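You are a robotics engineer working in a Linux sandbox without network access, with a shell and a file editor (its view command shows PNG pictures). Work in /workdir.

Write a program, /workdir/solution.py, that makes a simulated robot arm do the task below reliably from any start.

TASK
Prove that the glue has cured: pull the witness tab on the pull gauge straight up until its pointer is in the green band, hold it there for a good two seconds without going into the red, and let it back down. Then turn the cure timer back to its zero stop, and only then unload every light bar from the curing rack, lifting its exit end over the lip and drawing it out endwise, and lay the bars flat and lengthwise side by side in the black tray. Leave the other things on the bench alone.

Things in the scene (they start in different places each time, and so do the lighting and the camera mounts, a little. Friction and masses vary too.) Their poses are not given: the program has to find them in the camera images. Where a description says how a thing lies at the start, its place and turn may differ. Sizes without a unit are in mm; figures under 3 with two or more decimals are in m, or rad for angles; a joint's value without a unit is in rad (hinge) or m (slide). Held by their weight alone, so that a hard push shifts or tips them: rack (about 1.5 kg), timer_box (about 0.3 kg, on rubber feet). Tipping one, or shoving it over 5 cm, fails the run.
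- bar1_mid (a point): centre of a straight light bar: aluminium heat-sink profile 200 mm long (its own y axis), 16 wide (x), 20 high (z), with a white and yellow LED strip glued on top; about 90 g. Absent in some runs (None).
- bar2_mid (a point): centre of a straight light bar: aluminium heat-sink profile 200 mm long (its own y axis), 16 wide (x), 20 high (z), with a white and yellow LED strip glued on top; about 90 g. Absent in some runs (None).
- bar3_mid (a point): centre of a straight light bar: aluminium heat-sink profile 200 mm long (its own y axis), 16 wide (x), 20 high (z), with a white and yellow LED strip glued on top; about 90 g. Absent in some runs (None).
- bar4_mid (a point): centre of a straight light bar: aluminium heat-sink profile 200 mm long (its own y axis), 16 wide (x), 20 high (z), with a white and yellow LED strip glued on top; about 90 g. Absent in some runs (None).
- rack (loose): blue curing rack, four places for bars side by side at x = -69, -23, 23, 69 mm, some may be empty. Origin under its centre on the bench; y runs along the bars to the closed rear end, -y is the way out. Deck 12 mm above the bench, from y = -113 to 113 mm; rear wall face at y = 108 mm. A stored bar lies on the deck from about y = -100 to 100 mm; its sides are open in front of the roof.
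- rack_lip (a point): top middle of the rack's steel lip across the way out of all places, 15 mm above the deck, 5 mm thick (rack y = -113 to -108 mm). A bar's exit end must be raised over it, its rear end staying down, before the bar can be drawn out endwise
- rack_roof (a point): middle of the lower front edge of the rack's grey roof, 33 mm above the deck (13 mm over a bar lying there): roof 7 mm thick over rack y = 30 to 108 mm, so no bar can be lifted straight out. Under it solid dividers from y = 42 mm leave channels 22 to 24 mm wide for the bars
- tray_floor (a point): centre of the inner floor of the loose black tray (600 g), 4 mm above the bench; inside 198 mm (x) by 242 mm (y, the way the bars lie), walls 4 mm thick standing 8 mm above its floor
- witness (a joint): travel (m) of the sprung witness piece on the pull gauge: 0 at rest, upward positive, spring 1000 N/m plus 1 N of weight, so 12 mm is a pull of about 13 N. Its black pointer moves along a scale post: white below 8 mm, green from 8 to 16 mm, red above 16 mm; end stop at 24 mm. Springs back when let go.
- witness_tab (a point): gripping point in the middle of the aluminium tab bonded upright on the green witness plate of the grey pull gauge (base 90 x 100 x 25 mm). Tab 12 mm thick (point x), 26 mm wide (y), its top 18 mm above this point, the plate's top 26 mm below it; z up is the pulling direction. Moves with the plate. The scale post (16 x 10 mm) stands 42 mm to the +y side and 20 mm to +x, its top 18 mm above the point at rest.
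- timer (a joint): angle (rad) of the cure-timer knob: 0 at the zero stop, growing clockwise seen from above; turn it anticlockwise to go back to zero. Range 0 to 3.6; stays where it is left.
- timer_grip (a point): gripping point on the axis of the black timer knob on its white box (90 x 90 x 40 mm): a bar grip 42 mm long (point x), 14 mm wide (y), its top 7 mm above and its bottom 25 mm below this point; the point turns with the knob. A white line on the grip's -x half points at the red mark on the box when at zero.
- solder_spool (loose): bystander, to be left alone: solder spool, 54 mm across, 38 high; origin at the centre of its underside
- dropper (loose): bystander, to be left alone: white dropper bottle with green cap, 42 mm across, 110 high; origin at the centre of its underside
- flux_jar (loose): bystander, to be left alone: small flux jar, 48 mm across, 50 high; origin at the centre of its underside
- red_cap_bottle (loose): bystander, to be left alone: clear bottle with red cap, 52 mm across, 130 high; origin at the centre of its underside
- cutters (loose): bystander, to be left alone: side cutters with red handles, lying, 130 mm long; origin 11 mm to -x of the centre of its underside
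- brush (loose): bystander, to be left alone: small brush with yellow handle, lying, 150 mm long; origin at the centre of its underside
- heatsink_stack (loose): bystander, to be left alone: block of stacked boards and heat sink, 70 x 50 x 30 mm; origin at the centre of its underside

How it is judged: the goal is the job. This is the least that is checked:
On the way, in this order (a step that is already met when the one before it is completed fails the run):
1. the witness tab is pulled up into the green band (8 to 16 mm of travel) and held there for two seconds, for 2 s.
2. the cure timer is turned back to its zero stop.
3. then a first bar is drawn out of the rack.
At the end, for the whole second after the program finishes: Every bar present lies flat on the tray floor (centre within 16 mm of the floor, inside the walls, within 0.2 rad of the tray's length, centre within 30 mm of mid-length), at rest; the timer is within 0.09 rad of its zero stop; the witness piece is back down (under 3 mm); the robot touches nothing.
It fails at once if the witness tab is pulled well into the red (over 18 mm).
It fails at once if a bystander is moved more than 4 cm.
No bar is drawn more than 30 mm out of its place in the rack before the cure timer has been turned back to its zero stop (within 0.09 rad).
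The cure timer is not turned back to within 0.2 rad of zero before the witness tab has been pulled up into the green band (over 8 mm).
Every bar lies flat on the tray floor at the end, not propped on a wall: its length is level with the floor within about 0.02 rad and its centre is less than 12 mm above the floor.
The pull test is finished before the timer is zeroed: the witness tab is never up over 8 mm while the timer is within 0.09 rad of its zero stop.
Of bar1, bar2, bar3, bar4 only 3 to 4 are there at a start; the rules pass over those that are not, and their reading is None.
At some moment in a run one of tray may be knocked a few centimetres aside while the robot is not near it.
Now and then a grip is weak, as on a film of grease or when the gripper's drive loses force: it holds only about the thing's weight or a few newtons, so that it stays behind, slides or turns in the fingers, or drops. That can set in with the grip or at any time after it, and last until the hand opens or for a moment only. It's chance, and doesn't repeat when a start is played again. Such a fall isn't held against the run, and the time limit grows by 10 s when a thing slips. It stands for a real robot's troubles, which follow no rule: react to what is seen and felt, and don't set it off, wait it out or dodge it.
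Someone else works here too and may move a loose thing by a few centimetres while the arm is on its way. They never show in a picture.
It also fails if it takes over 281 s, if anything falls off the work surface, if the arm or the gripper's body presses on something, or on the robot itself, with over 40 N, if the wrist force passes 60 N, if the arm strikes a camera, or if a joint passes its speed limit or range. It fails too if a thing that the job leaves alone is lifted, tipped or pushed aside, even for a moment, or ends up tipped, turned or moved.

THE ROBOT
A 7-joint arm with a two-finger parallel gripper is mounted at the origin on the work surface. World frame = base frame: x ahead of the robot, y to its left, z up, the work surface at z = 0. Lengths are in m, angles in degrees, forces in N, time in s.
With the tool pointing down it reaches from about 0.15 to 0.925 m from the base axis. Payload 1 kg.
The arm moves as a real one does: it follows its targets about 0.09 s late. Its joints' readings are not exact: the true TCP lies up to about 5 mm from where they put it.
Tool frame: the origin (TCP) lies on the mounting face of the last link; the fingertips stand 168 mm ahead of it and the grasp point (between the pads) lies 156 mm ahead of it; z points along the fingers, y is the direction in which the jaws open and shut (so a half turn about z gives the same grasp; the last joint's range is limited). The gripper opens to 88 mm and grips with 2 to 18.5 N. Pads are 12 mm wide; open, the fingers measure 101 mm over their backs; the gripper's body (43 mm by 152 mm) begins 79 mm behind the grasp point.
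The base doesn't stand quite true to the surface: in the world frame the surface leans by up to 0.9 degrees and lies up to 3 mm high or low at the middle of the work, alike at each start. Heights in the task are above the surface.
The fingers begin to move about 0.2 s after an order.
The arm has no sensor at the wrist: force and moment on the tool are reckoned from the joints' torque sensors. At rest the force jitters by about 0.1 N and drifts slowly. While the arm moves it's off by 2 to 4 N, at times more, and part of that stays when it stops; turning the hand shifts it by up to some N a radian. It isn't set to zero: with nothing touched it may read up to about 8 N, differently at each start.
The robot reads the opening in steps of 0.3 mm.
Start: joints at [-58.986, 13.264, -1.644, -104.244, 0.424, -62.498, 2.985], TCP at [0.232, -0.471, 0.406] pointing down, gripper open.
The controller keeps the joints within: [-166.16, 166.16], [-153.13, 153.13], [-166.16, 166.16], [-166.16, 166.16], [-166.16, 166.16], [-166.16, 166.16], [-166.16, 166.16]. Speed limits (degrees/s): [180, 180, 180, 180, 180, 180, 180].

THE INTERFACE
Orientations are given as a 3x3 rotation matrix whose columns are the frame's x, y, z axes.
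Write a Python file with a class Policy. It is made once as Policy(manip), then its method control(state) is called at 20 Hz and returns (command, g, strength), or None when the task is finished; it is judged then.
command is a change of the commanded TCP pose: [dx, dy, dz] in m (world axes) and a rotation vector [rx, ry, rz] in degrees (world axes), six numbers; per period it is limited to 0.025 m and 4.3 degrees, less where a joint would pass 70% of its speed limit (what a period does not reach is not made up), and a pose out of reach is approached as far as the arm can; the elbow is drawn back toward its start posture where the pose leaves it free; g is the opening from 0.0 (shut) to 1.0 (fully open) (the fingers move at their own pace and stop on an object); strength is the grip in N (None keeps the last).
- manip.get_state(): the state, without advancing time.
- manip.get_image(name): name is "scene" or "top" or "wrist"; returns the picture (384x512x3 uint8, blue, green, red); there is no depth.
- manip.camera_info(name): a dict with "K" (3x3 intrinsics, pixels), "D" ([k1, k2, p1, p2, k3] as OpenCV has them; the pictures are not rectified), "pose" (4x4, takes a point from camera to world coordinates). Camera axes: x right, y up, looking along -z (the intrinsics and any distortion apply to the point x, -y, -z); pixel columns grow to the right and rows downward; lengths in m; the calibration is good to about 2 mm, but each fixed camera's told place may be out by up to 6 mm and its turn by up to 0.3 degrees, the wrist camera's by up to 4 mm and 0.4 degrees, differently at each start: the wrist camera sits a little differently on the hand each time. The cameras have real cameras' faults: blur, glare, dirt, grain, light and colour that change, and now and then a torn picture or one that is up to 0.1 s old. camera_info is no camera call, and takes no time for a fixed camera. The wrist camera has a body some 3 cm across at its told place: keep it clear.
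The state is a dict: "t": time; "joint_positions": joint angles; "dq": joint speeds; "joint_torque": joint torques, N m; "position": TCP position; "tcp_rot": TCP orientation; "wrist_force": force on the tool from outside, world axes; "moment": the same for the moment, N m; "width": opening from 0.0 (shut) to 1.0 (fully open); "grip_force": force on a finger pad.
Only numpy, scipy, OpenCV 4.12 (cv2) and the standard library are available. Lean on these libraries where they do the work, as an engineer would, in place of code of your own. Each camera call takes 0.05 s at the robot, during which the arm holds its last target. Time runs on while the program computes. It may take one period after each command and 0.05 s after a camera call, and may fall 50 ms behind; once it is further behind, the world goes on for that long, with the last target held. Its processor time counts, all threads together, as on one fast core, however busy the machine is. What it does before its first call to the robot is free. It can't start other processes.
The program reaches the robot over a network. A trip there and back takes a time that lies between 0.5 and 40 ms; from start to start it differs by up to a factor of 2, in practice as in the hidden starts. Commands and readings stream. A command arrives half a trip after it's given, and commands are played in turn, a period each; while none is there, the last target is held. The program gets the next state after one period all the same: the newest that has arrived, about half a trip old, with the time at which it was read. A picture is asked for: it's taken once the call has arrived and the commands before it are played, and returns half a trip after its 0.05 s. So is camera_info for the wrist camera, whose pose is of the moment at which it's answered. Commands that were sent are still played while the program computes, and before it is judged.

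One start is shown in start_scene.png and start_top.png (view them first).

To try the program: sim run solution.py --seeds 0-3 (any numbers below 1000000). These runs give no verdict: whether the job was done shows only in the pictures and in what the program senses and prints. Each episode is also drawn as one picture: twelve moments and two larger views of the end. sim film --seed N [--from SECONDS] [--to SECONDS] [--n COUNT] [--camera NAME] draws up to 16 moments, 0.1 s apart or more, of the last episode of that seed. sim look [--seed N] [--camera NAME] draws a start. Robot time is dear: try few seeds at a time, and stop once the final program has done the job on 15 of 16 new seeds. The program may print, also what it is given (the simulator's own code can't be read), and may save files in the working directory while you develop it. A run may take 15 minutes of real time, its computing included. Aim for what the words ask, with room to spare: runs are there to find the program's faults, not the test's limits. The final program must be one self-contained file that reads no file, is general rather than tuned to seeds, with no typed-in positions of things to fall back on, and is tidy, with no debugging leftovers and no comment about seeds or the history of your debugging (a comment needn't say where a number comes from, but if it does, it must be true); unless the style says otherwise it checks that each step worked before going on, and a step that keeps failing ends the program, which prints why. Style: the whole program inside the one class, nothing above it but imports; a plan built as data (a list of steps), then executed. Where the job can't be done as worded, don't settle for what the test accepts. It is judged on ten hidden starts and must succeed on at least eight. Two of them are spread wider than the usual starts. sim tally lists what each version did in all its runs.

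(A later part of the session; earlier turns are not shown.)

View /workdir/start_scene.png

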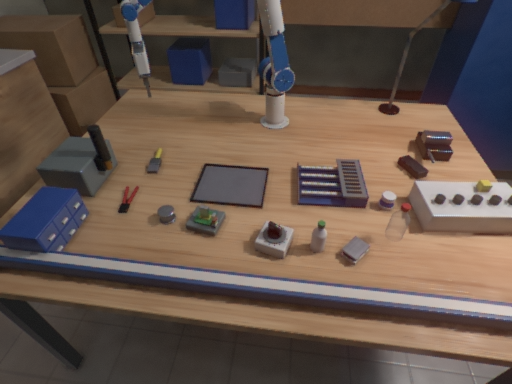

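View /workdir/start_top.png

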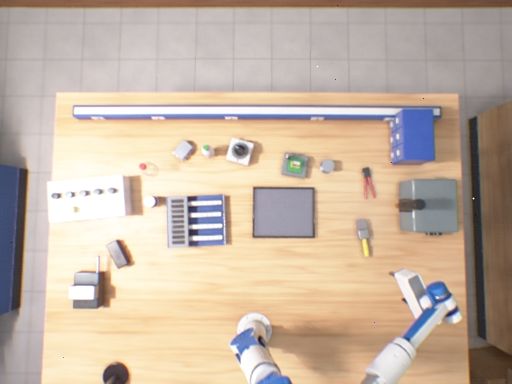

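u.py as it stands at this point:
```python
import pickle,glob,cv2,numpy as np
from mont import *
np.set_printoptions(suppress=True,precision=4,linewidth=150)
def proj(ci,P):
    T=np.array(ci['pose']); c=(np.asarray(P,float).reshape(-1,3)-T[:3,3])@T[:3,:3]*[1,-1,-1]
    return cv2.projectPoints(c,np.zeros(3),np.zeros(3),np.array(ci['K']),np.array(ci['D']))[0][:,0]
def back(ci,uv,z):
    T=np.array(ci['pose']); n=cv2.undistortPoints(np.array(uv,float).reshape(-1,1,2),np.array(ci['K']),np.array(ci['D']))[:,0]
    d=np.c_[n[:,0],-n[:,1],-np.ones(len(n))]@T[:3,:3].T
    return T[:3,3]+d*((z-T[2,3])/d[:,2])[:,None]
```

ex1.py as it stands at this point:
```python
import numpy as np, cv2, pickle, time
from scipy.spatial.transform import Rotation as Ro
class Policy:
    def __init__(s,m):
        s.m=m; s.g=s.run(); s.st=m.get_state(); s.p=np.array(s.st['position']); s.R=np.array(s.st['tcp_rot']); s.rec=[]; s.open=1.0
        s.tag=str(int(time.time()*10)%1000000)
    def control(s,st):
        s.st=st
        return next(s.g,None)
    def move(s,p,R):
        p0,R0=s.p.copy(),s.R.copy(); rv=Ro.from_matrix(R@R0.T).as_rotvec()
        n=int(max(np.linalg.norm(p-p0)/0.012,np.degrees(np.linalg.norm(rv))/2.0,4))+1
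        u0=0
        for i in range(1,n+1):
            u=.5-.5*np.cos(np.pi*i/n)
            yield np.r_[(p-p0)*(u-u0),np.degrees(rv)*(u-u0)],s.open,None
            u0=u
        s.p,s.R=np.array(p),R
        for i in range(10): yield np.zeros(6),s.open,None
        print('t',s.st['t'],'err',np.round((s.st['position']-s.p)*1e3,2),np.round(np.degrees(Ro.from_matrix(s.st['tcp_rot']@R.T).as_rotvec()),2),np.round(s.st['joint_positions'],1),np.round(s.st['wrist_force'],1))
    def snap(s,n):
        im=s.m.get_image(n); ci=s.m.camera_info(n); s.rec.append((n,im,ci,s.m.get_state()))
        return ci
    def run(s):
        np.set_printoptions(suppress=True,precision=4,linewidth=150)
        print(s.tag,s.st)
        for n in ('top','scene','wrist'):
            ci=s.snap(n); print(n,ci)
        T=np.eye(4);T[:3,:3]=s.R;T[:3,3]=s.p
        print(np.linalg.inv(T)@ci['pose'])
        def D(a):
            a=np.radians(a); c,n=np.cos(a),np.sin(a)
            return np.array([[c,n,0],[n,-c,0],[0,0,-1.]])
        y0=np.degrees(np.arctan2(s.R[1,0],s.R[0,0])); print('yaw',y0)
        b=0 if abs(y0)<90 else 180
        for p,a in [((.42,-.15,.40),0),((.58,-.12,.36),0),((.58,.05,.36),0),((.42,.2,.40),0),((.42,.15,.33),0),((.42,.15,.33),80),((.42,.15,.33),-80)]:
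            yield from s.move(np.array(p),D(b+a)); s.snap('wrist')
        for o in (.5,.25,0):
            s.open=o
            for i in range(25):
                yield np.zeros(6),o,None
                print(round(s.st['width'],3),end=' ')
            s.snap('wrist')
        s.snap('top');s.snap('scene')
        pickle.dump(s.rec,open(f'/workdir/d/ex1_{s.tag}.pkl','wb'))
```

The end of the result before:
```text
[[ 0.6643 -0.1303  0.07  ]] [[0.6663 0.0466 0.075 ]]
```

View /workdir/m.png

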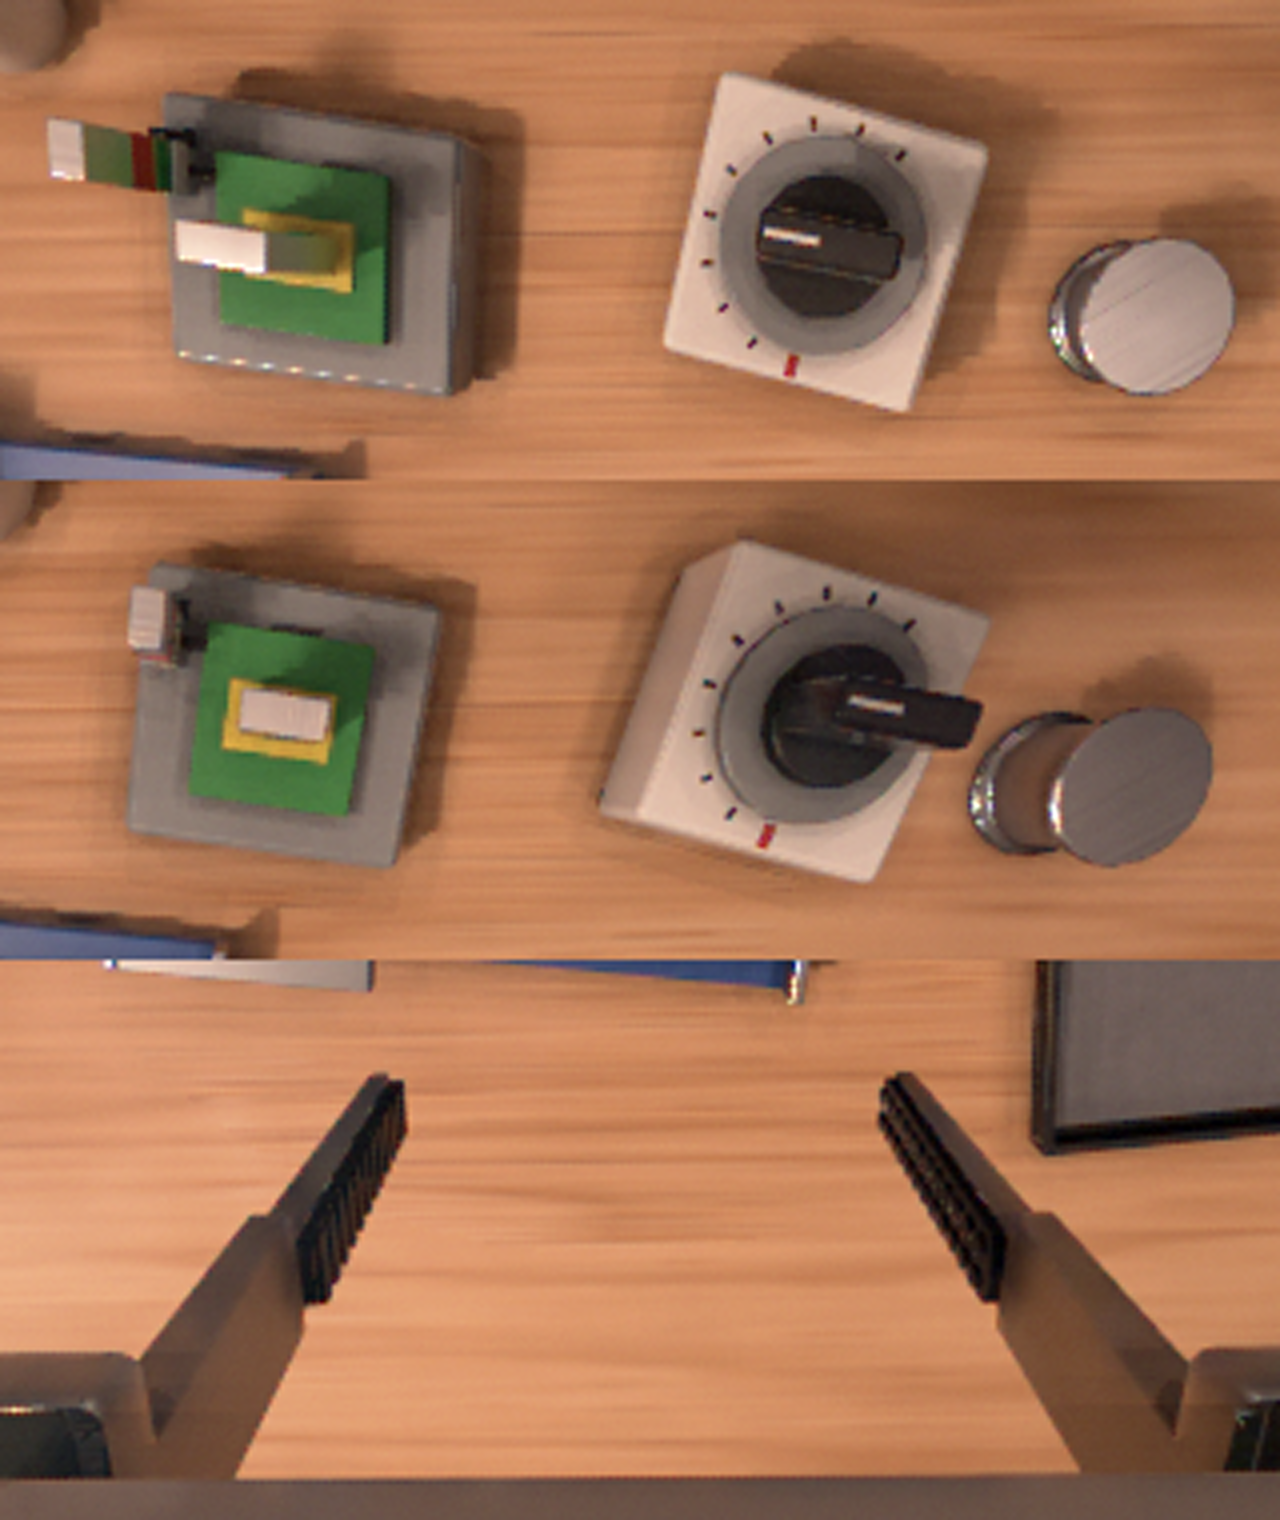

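```bash
cd /workdir; python3 - <<'E'
s=open('ex1.py').read()
i=s.index("        for p,a in"); j=s.index("        pickle.dump")
s=s[:i]+'''        for p,a in [((.3,-.2,.40),0),((.6,-.13,.30),0),((.64,-.13,.27),0),((.66,-.13,.27),80),((.66,-.13,.27),-80),((.666,.046,.29),-80),((.666,.046,.28),80),((.61,.046,.28),0),((.65,.046,.27),0),((.66,.0,.27),0),((.5,.17,.27),80),((.5,.12,.24),80),((.44,.17,.26),0),((.38,-.12,.3),0),((.44,-.16,.28),80)]:
            yield from s.move(np.array(p),D(b+a)); s.snap('wrist')
'''+s[j:].replace('ex1_','ex2_')
open('ex2.py','w').write(s)
E
sim run ex2.py --seeds 0 | tail -18; python3 -c "
from u import *
r=pickle.load(open(glob.glob('d/ex2*')[0],'rb'))
mont([x[1] for x in r[3:]],'m.png')"
```

View /workdir/m.png

```text
    yaw -63.76914406323969
    t 2.2667 err [-0.21 -0.16  0.27] [ 0.   -0.05  0.01] [ -35.2   -4.9    6.1 -124.9    0.6  -59.9  -29.5] [-1.9  1.5 -5.4]
    t 4.175 err [-0.08 -0.44  0.89] [-0.03 -0.11 -0.02] [-16.3  26.7   9.3 -99.9  -5.2 -53.7  -4.9] [-3.3  2.2 -5.2]
    t 4.9917 err [-0.07 -0.38  0.44] [-0.01 -0.05 -0.01] [-14.2  32.3   7.6 -95.   -5.1 -53.   -4.7] [-3.6  1.4 -5. ]
    t 7.6083 err [ 0.09 -0.28  0.44] [ 0.06 -0.01  0.01] [-19.   33.6  15.  -93.1 -10.  -54.6 -80.5] [-2.5 -3.3 -4.4]
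    t 12.225 err [ 0.11 -0.43  0.41] [-0.06 -0.01 -0.01] [ -0.9  37.2 -11.4 -88.5   8.3 -55.1  65.2] [ 3.1  3.  -5.1]
    t 13.5417 err [ 0.55 -0.57  0.9 ] [-0.07 -0.05 -0.03] [ 10.6  34.3  -5.9 -89.4   3.9 -56.4  83.6] [ 0.5  2.1 -4.9]
    t 18.1583 err [ 0.07 -0.17  0.38] [ 0.06 -0.02  0.02] [ -4.4  32.4  15.7 -93.7 -10.1 -55.3 -65.3] [-3.  -4.2 -4.5]
    t 20.775 err [ 0.15 -0.27  0.42] [-0.02 -0.07 -0.  ] [ 10.9  29.8  -5.  -98.7   3.2 -51.6   4.6] [-0.1  0.8 -5. ]
    t 21.5917 err [ 0.17 -0.19  0.41] [-0.01 -0.06  0.01] [  8.7  33.6  -2.8 -93.4   1.9 -53.    5.2] [-3.3  2.  -3.8]
    t 22.4 err [0.17 0.45 0.48] [ 0.   -0.07  0.08] [  3.9  34.2  -1.7 -92.2   1.2 -53.6   1.7] [-3.   1.5 -4.6]
    t 25.0167 err [-0.16 -0.36  0.74] [ 0.06 -0.05  0.01] [  13.7   21.3   10.3 -113.6   -5.2  -45.5  -53. ] [-2.8 -2.9 -4.4]
    t 25.8333 err [ 0.07 -0.13  0.74] [ 0.08 -0.06  0.02] [  11.7   23.2    6.4 -116.    -3.7  -41.   -59.6] [-2.1 -3.3 -3. ]
    t 28.45 err [ 0.11 -0.29  0.4 ] [-0.02 -0.05 -0.  ] [  33.5   20.4  -10.2 -118.2    5.3  -41.8   19.9] [-1.5  1.3 -4.8]
    t 30.2667 err [ 0.78 -0.19  0.86] [-0.02 -0.14  0.05] [   1.1   10.7  -15.5 -124.8    4.   -44.8  -17. ] [-2.9  2.3 -4.1]
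    t 32.8833 err [ 0.07 -0.32  0.38] [ 0.07 -0.01  0.01] [ -16.2   16.6   -0.1 -119.3    0.1  -44.1  -96.3] [-3.6 -2.9 -3.7]
seed 0 drawn, picture: /workdir/pics/film_2_0.png
1 run
```

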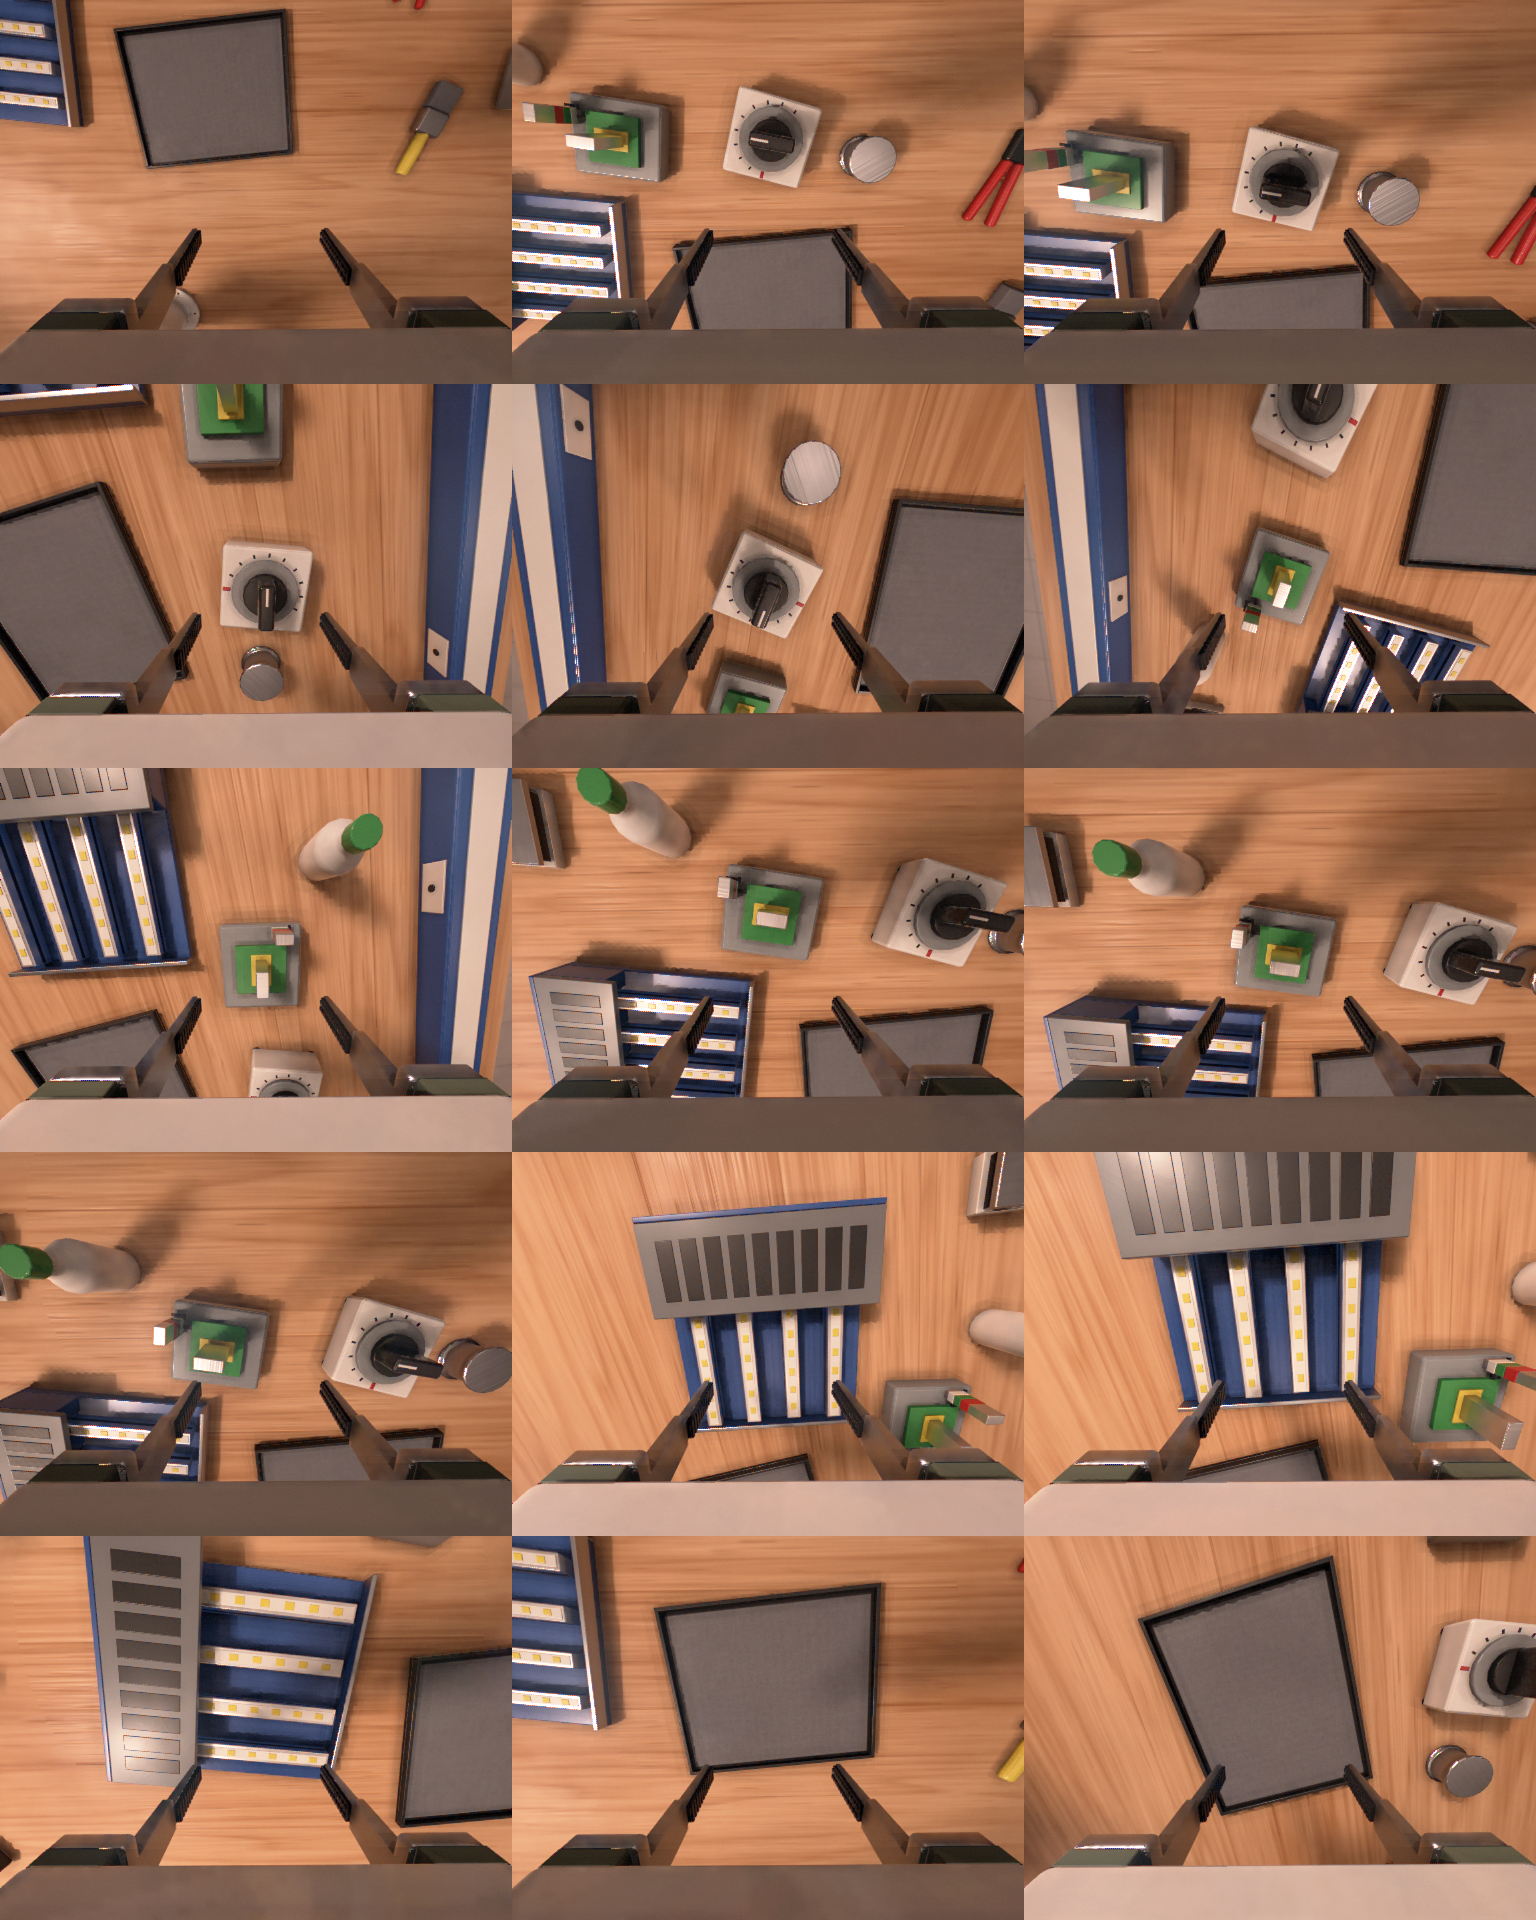

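```bash
cd /workdir; cat >> u.py <<'E'
def ortho(im,ci,c,yaw,z,half,res):
    g=np.arange(-half,half,res)+res/2; X,Y=np.meshgrid(g,-g)
    co,si=np.cos(yaw),np.sin(yaw)
    P=np.stack([c[0]+co*X-si*Y,c[1]+si*X+co*Y,X*0+z],-1)
    uv=proj(ci,P).reshape(len(g),len(g),2).astype('f')
    return cv2.remap(im,uv[...,0],uv[...,1],cv2.INTER_CUBIC)
def grid(o,half,res,step=.01):
    o=o.copy(); n=o.shape[0]
    for k in range(-int(half/step),int(half/step)+1):
        p=int(round(n/2+k*step/res))
        for j in range(-int(half/step),int(half/step)+1):
            q=int(round(n/2+j*step/res)); cv2.circle(o,(p,q),2 if j==0 or k==0 else 1,(255,255,0),-1)
    return o
def tri(obs):
    A=np.zeros((3,3));b=np.zeros(3)
    for ci,uv in obs:
        o=np.array(ci['pose'])[:3,3]; d=back(ci,[uv],0)[0]-o; d/=np.linalg.norm(d); M=np.eye(3)-np.outer(d,d); A+=M;b+=M@o
    return np.linalg.solve(A,b)
E
python3 -c "
from u import *
r=pickle.load(open(glob.glob('d/ex2*')[0],'rb'))[3:]
def t(l): 
  o=[(r[i][2],(u-512*(i%3),v-384*(i//3))) for i,u,v in l]; P=tri(o); print(P,[np.round(proj(c,P)[0]-uv,1) for c,uv in o]); return P
print('tabtop');t([(1,580,141),(2,1074,193),(7,772,919),(8,1284,970),(9,208,1365)])
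print('knobtop');t([(1,772,143),(2,1286,195),(7,990,918),(8,1501,970),(9,419,1367)])
print('red');t([(1,762,174),(2,1275,218),(7,930,951),(8,1440,993),(9,373,1386)])
print('plate corner');t([(1,638,166),(2,1141,209),(7,793,947),(9,241,1378)])
print('cap');t([(7,594,783),(8,1110,858),(9,10,1261)])
a=[grid(ortho(r[i][1],r[i][2],(.666,.046),-.17,z,.064,.00025),.064,.00025) for i,z in[(7,.025),(7,.04),(6,.04)]]
a+=[grid(ortho(r[i][1],r[i][2],(.664,-.13),-.25,z,.064,.00025),.064,.00025) for i,z in[(1,.04),(1,.085),(3,.04)]]
a+=[grid(ortho(r[i][1],r[i][2],(.51,.18),-.1,z,.128,.0005),.128,.0005) for i,z in[(10,.052),(10,.032),(12,.032)]]
mont(a,'m.png')"
```

View /workdir/m.png

```text
tabtop
[0.6638 0.0443 0.0776] [array([ 0.4, -0.9]), array([-0.7, -2.4]), array([0.3, 2.5]), array([0.3, 0.4]), array([-0.6,  0.5])]
knobtop
[ 0.6646 -0.1326  0.0834] [array([ 0.8, -3.4]), array([-0.5, -3.1]), array([0.1, 3.6]), array([-0.5,  2.2]), array([-0.7,  0.8])]
red
[ 0.6263 -0.1222  0.0413] [array([ 0.5, -1.1]), array([-0.8, -2.1]), array([-0.1,  3.1]), array([1. , 0.2]), array([-0.5, -0. ])]
plate corner
[0.6325 0.02   0.0356] [array([0.8, 0.5]), array([-0.5, -0.7]), array([1. , 0.1]), array([-1.2,  0.1])]
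cap
[0.7442 0.1446 0.1178] [array([0.9, 0.1]), array([-1.,  0.]), array([ 0.2, -0.1])]
```

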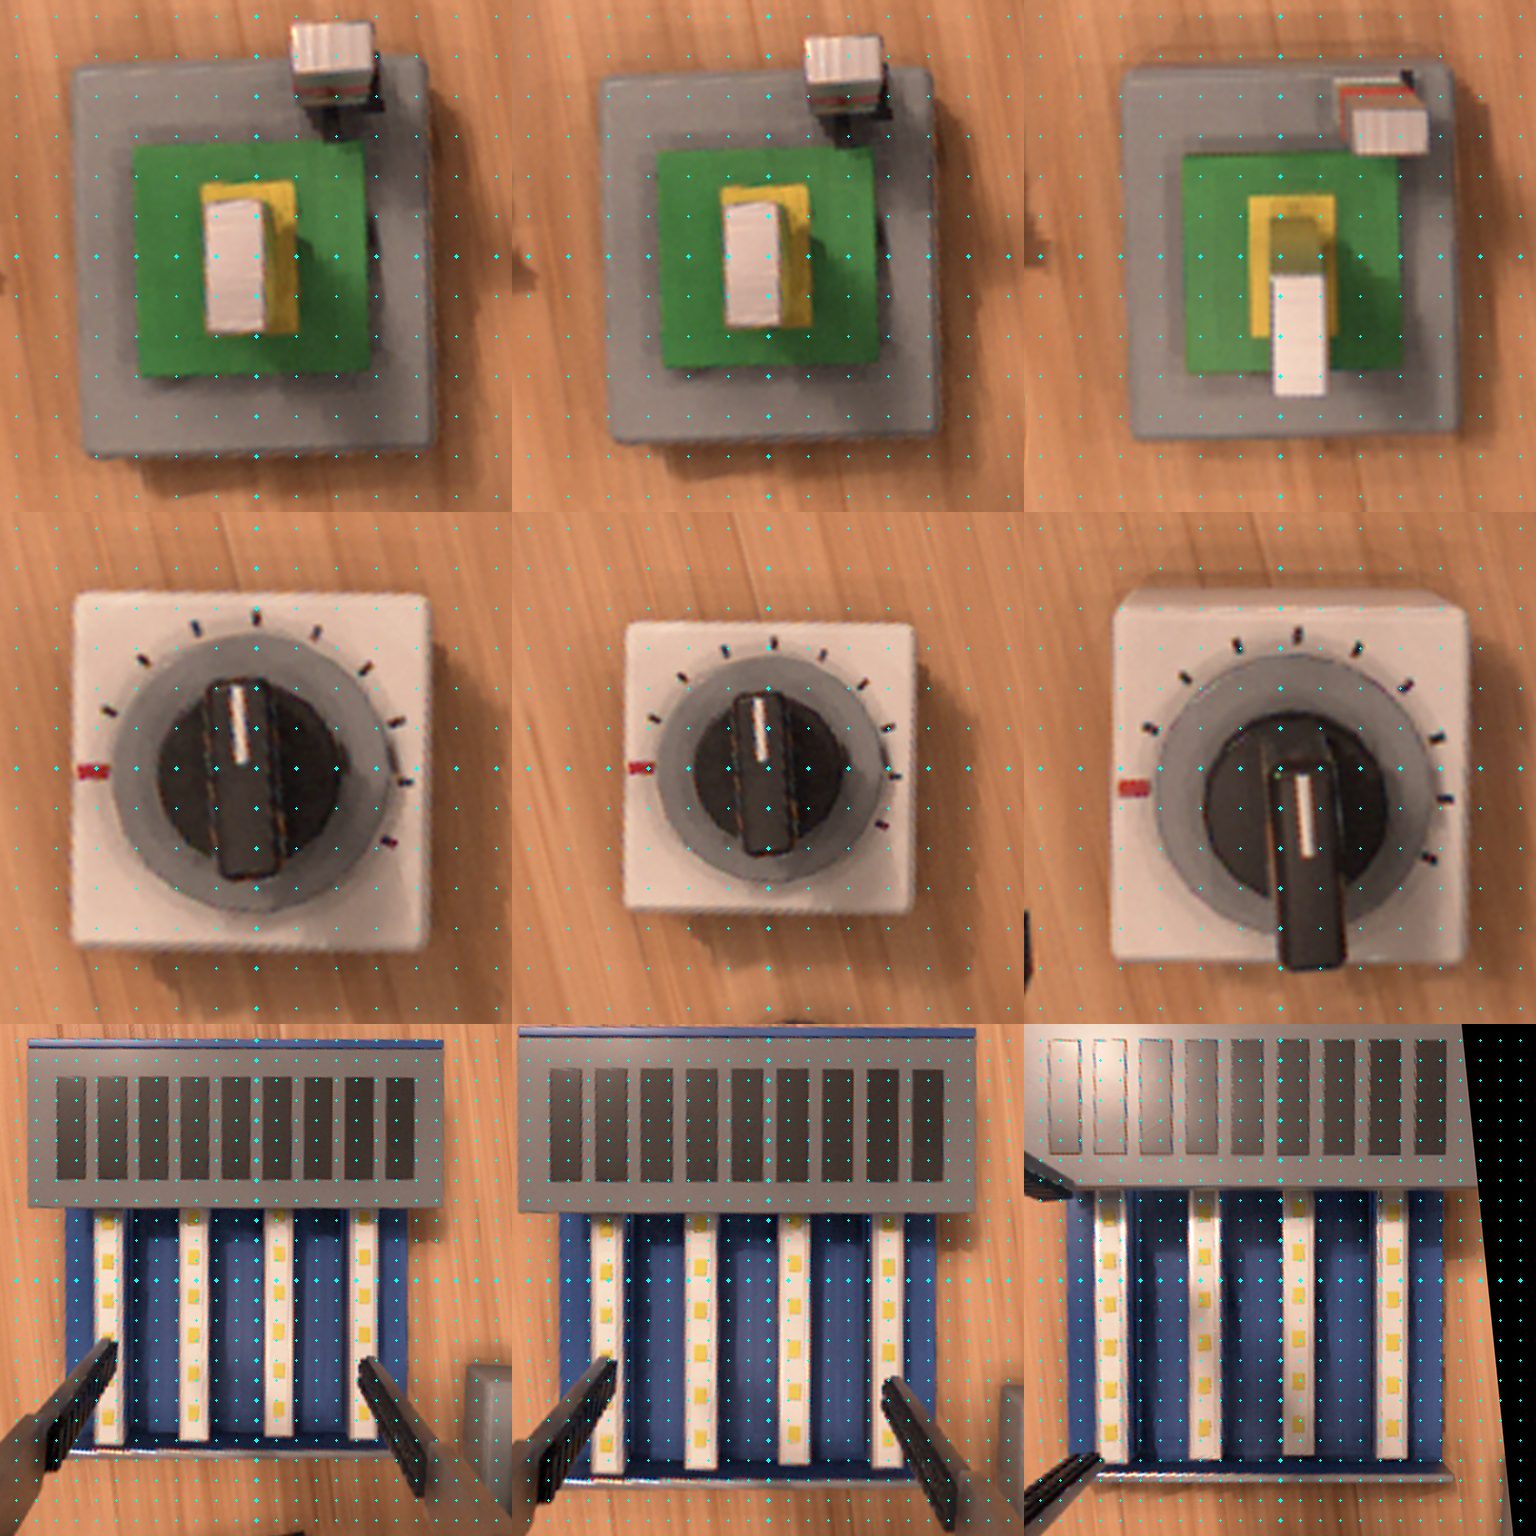

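```bash
cd /workdir; cat > bun.py <<'E'
from u import *
from scipy.optimize import least_squares
from scipy.spatial.transform import Rotation as Ro
r=pickle.load(open(glob.glob('d/ex2*')[0],'rb'))[3:]
r1=pickle.load(open(glob.glob('d/ex1*')[0],'rb'))[3:10]
r=r+r1
for i,n,uv in [(7,'g',(772-512,915-768)),(1,'t',(772-512,138)),(10,'r',(760-512,1330-1152)),(7,'w',(1,1))]:
    pass
def pick(i,c,z):
    im=r[i][1]; uv=proj(r[i][2],[*c,z])[0]; return uv
cols=dict(wood=(105,145,210),green=(50,120,50),grey=(105,112,128),white=(175,192,222),dial=(100,105,120),black=(38,42,48),yellow=(40,150,195),blue=(110,62,45),slot=(55,60,70),floor=(95,97,112),led=(90,195,240),strip=(200,215,245))
def lg(c): return np.log(np.asarray(c,'f')+20)
def rect(x0,x1,y0,y1,z,zb,a,b,sides='lrbt',pit=False,n=10):
    out=[]
    for s,p,q,nr in (('l',(x0,y0),(x0,y1),(-1,0)),('r',(x1,y0),(x1,y1),(1,0)),('b',(x0,y0),(x1,y0),(0,-1)),('t',(x0,y1),(x1,y1),(0,1))):
        if s in sides:
            for t in np.linspace(.12,.88,n): out.append([p[0]+(q[0]-p[0])*t,p[1]+(q[1]-p[1])*t,z,zb,*nr,-1 if pit else 1,*(lg(cols[b])-lg(cols[a]))])
    return out
def circ(R,z,zb,a,b): return [[R*np.cos(t),R*np.sin(t),z,zb,np.cos(t),np.sin(t),1,*(lg(cols[b])-lg(cols[a]))] for t in np.arange(32)/32*2*np.pi]
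def rot(e,a):
    e=np.array(e); R=np.array([[np.cos(a),-np.sin(a)],[np.sin(a),np.cos(a)]]); e[:,:2]=e[:,:2]@R.T; e[:,4:6]=e[:,4:6]@R.T; return e.tolist()
G0=dict(pl=28,plz=34,dr=35,dz=41,kr=22,kz=51,gz=83,ka=-1.5,rw=104,sp=20.6,sw=7,s0=44,s1=95,sz=52,dw=104,gx=11,gy=18)
def models(g):
    return dict(
     gauge=rect(-45,45,-50,50,25,0,'grey','wood')+rect(-g['pl'],g['pl'],-g['pl'],g['pl'],g['plz'],g['plz']-3,'green','grey')+rect(-6,6,-13,13,g['plz']+44,g['plz']+44,'white','green',n=5)+rect(-g['gx'],g['gx'],-g['gy'],g['gy'],g['plz'],g['plz'],'yellow','green',n=5),
     timer=rect(-45,45,-45,45,40,0,'white','wood')+circ(g['dr'],g['dz'],40,'dial','white')+circ(g['kr'],g['kz'],g['dz'],'black','dial')+rot(rect(-19,-2,-1.2,1.2,g['gz'],g['gz'],'white','black','bt',n=6),g['ka']),
     rack=rect(-g['rw'],g['rw'],30,108,52,45,'grey','wood','lr')+rect(-g['rw'],g['rw'],30,113,52,0,'blue','wood','t')+rect(-g['rw'],g['rw'],30,108,52,45,'grey','blue','b',n=20)+rect(-g['dw'],g['dw'],-108,20,12,0,'blue','wood','lr')+sum([rect(k*g['sp']-g['sw'],k*g['sp']+g['sw'],g['s0'],g['s1'],g['sz'],g['sz'],'slot','grey',n=2) for k in range(-4,5)],[]),
     tray=rect(-103,103,-125,125,12,0,'black','wood')+rect(-99,99,-121,121,12,4,'floor','black',pit=True))
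poses=dict(gauge=[664,45,0,0,0,-9],timer=[664,-131,0,0,0,-15],rack=[508,187,0,0,0,-6],tray=[*(back(r[13][2],[[775-512,1673-1536]],.008)[0][:2]*1e3),0,0,0,6])
print(poses)
views=dict(gauge=[1,2,5,6,7,8,9,16,17],timer=[1,2,3,4,7,16],rack=[10,11,12,18,19,20,21],tray=[0,13,14,15])
def cam(i,m):
    st=r[i][3]; T=np.eye(4); T[:3,:3]=st['tcp_rot']; T[:3,3]=st['position']
    C=np.array(r[i][2]['pose']).copy(); C[:3,3]+=T[:3,:3]@m[:3]/1e3; C[:3,:3]=C[:3,:3]@Ro.from_rotvec(m[3:6],degrees=True).as_matrix(); return C
def pj(C,P,f=0):
    c=(P/1e3-C[:3,3])@C[:3,:3]; return np.c_[255.5+(214.81+f)*c[:,0]/-c[:,2],191.5+(214.81+f)*c[:,1]/c[:,2]]
def pts(e,p,C,sel=None):
    R=Ro.from_euler('xyz',p[3:],degrees=True).as_matrix(); cl=(C[:3,3]*1e3-p[:3])@R
    if sel is None: sel=((cl[:2]-e[:,:2])*e[:,4:6]).sum(1)*e[:,6]>0
    P=np.c_[e[:,:2],np.where(sel,e[:,3],e[:,2])]; Tn=np.c_[-e[:,5],e[:,4],0*e[:,0]]
    return P@R.T+p[:3],Tn@R.T,sel
def meas(i,e,p,C,w):
    P,Tn,sel=pts(e,p,C); uv=pj(C,P); t=pj(C,P+Tn)-uv; t/=np.linalg.norm(t,axis=1)[:,None]; n=np.c_[-t[:,1],t[:,0]]
    s=np.arange(-w-.5,w+.51,.25); q=(uv[:,None]+n[:,None]*s[:,None]).astype('f')
    L=cv2.GaussianBlur(r[i][1].astype('f'),(0,0),.6)
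    pr=np.sqrt(sum(cv2.remap(L,*(q+k*t[:,None]).astype('f').transpose(2,0,1),cv2.INTER_CUBIC) for k in(-1,0,1)).clip(0)/3)
    d=e[:,7:10]/np.linalg.norm(e[:,7:10],axis=1)[:,None]
    g=((pr[:,4:]-pr[:,:-4])*d[:,None]).sum(2); k=g.argmax(1); ok=(g.max(1)>.3)&(k>0)&(k<g.shape[1]-1)&(uv[:,1]>3)&(uv[:,1]<228)&(uv[:,0]>3)&(uv[:,0]<508)
    return uv+n*s[2:-2][k][:,None],n,ok,sel
keys=list(G0); names=list(poses); pairs=[(n,i) for n in names for i in views[n]]; vs=sorted({i for n,i in pairs})
x=np.r_[np.zeros(7),list(G0.values()),np.concatenate([poses[n] for n in names]),np.zeros(6*len(vs))]
def un(x):
    a=7+len(keys); return x[:7],dict(zip(keys,x[7:a])),dict(zip(names,x[a:a+24].reshape(4,6))),dict(zip(vs,x[a+24:].reshape(-1,6)))
for w in (6,4,2.5,1.5):
    m,g,ps,dv=un(x); M={k:np.array(v) for k,v in models(g).items()}
    ob=[meas(i,M[n],ps[n],cam(i,m[:6]+dv[i]),w) for n,i in pairs]
    def f(x):
        m,g,ps,dv=un(x); M={k:np.array(v) for k,v in models(g).items()}; out=[]
        for (n,i),(q,nn,ok,sel) in zip(pairs,ob):
            C=cam(i,m[:6]+dv[i]); out.append(((pj(C,pts(M[n],ps[n],C,sel)[0],m[6])-q)*nn).sum(1)[ok])
        return np.concatenate(out+[(np.array(list(dv.values()))*[.3,.3,.3,3,3,3]).ravel(),[m[6]*5]])
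    s=least_squares(f,x,loss='soft_l1',f_scale=.4,max_nfev=8); x=s.x; print(w,np.median(abs(s.fun)))
m,g,ps,dv=un(x); print(m,{k:round(v,2) for k,v in g.items()},ps,sep='\n')
for i in dv: print(i,np.round(dv[i],2))
ims=[]
for i in (1,6,7,10,12,13):
    im=cv2.resize(r[i][1],None,fx=2,fy=2,interpolation=cv2.INTER_CUBIC)
    for n in names:
        C=cam(i,m[:6]+dv[i])
        for u,v in pj(C,pts(np.array(models(g)[n]),ps[n],C)[0])*2+.5: cv2.circle(im,(int(round(u)),int(round(v))),1,(255,255,0),-1)
    ims.append(im[:520])
mont(ims,'m.png',2)
pickle.dump(m,open('d/mount0.pkl','wb'))
E
time python3 bun.py
```

View /workdir/m.png

```text
{'gauge': [664, 45, 0, 0, 0, -9], 'timer': [664, -131, 0, 0, 0, -15], 'rack': [508, 187, 0, 0, 0, -6], 'tray': [np.float64(445.65941024154716), np.float64(-126.72005920495816), 0, 0, 0, 6]}
6 0.8006102182912636
4 0.6106820597088574
2.5 0.42289239386268784
1.5 0.2526837106731445
[ 3.2578  0.6558 -0.0666 -0.256  -0.1778 -1.1008 -0.0262]
{'pl': np.float64(28.38), 'plz': np.float64(32.72), 'dr': np.float64(34.13), 'dz': np.float64(45.82), 'kr': np.float64(21.42), 'kz': np.float64(56.02), 'gz': np.float64(89.22), 'ka': np.float64(-1.49), 'rw': np.float64(102.52), 'sp': np.float64(20.22), 'sw': np.float64(6.91), 's0': np.float64(44.09), 's1': np.float64(94.61), 'sz': np.float64(52.46), 'dw': np.float64(102.86), 'gx': np.float64(11.15), 'gy': np.float64(18.17)}
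{'gauge': array([668.1929,  42.127 ,   0.5893,  -0.4939,  -0.2963,  -9.4024]), 'timer': array([ 665.3341, -133.1053,   -0.7886,    0.0548,    0.0218,  -15.7155]), 'rack': array([509.0978, 189.438 ,   1.499 ,   0.7937,  -0.0618,  -6.9576]), 'tray': array([ 447.5637, -128.9696,   -1.3776,    0.7761,    1.5201,    5.6441])}
0 [-1.26 -0.45  0.83  0.38  0.04  0.02]
1 [-0.56  0.94  0.13  0.25  0.26  0.03]
2 [ 0.71 -0.57 -0.64  0.04 -0.14  0.01]
3 [ 1.99 -2.15 -0.3  -0.33 -0.15  0.08]
4 [ 1.91 -0.55 -1.44  0.36  0.11 -0.02]
5 [ 2.42 -0.22  2.   -0.12  0.16 -0.  ]
6 [ 2.1  -2.52 -0.08 -0.64 -0.38 -0.04]
7 [-0.35  0.26  0.26  0.15 -0.12  0.06]
8 [ 1.03 -0.97 -0.56 -0.1  -0.45 -0.07]
9 [ 0.47 -0.47 -1.45  0.13 -0.31 -0.02]
10 [ 0.45  2.    0.13 -0.03  0.06 -0.1 ]
11 [ 0.08 -0.52  1.05  0.    0.05 -0.14]
12 [-3.9   0.6   0.72  0.09  0.24  0.05]
13 [0.17 0.58 0.48 0.   0.23 0.05]
14 [ 0.91 -0.57 -1.23 -0.32  0.03 -0.1 ]
15 [ 0.75 -0.08 -0.16  0.14 -0.01 -0.01]
16 [0.3  0.03 0.07 0.05 0.09 0.06]
17 [-1.59 -0.62  1.63  0.33 -0.2  -0.01]
18 [-0.66  0.88 -0.34 -0.16  0.24  0.05]
19 [-2.29  0.57 -0.91 -0.22  0.03  0.14]
20 [-0.13  4.75  0.99  0.17 -0.14 -0.14]
21 [-1.8  -0.52 -1.02 -0.27  0.06  0.07]

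real	0m38.666s
user	0m42.057s
sys	0m0.473s
```

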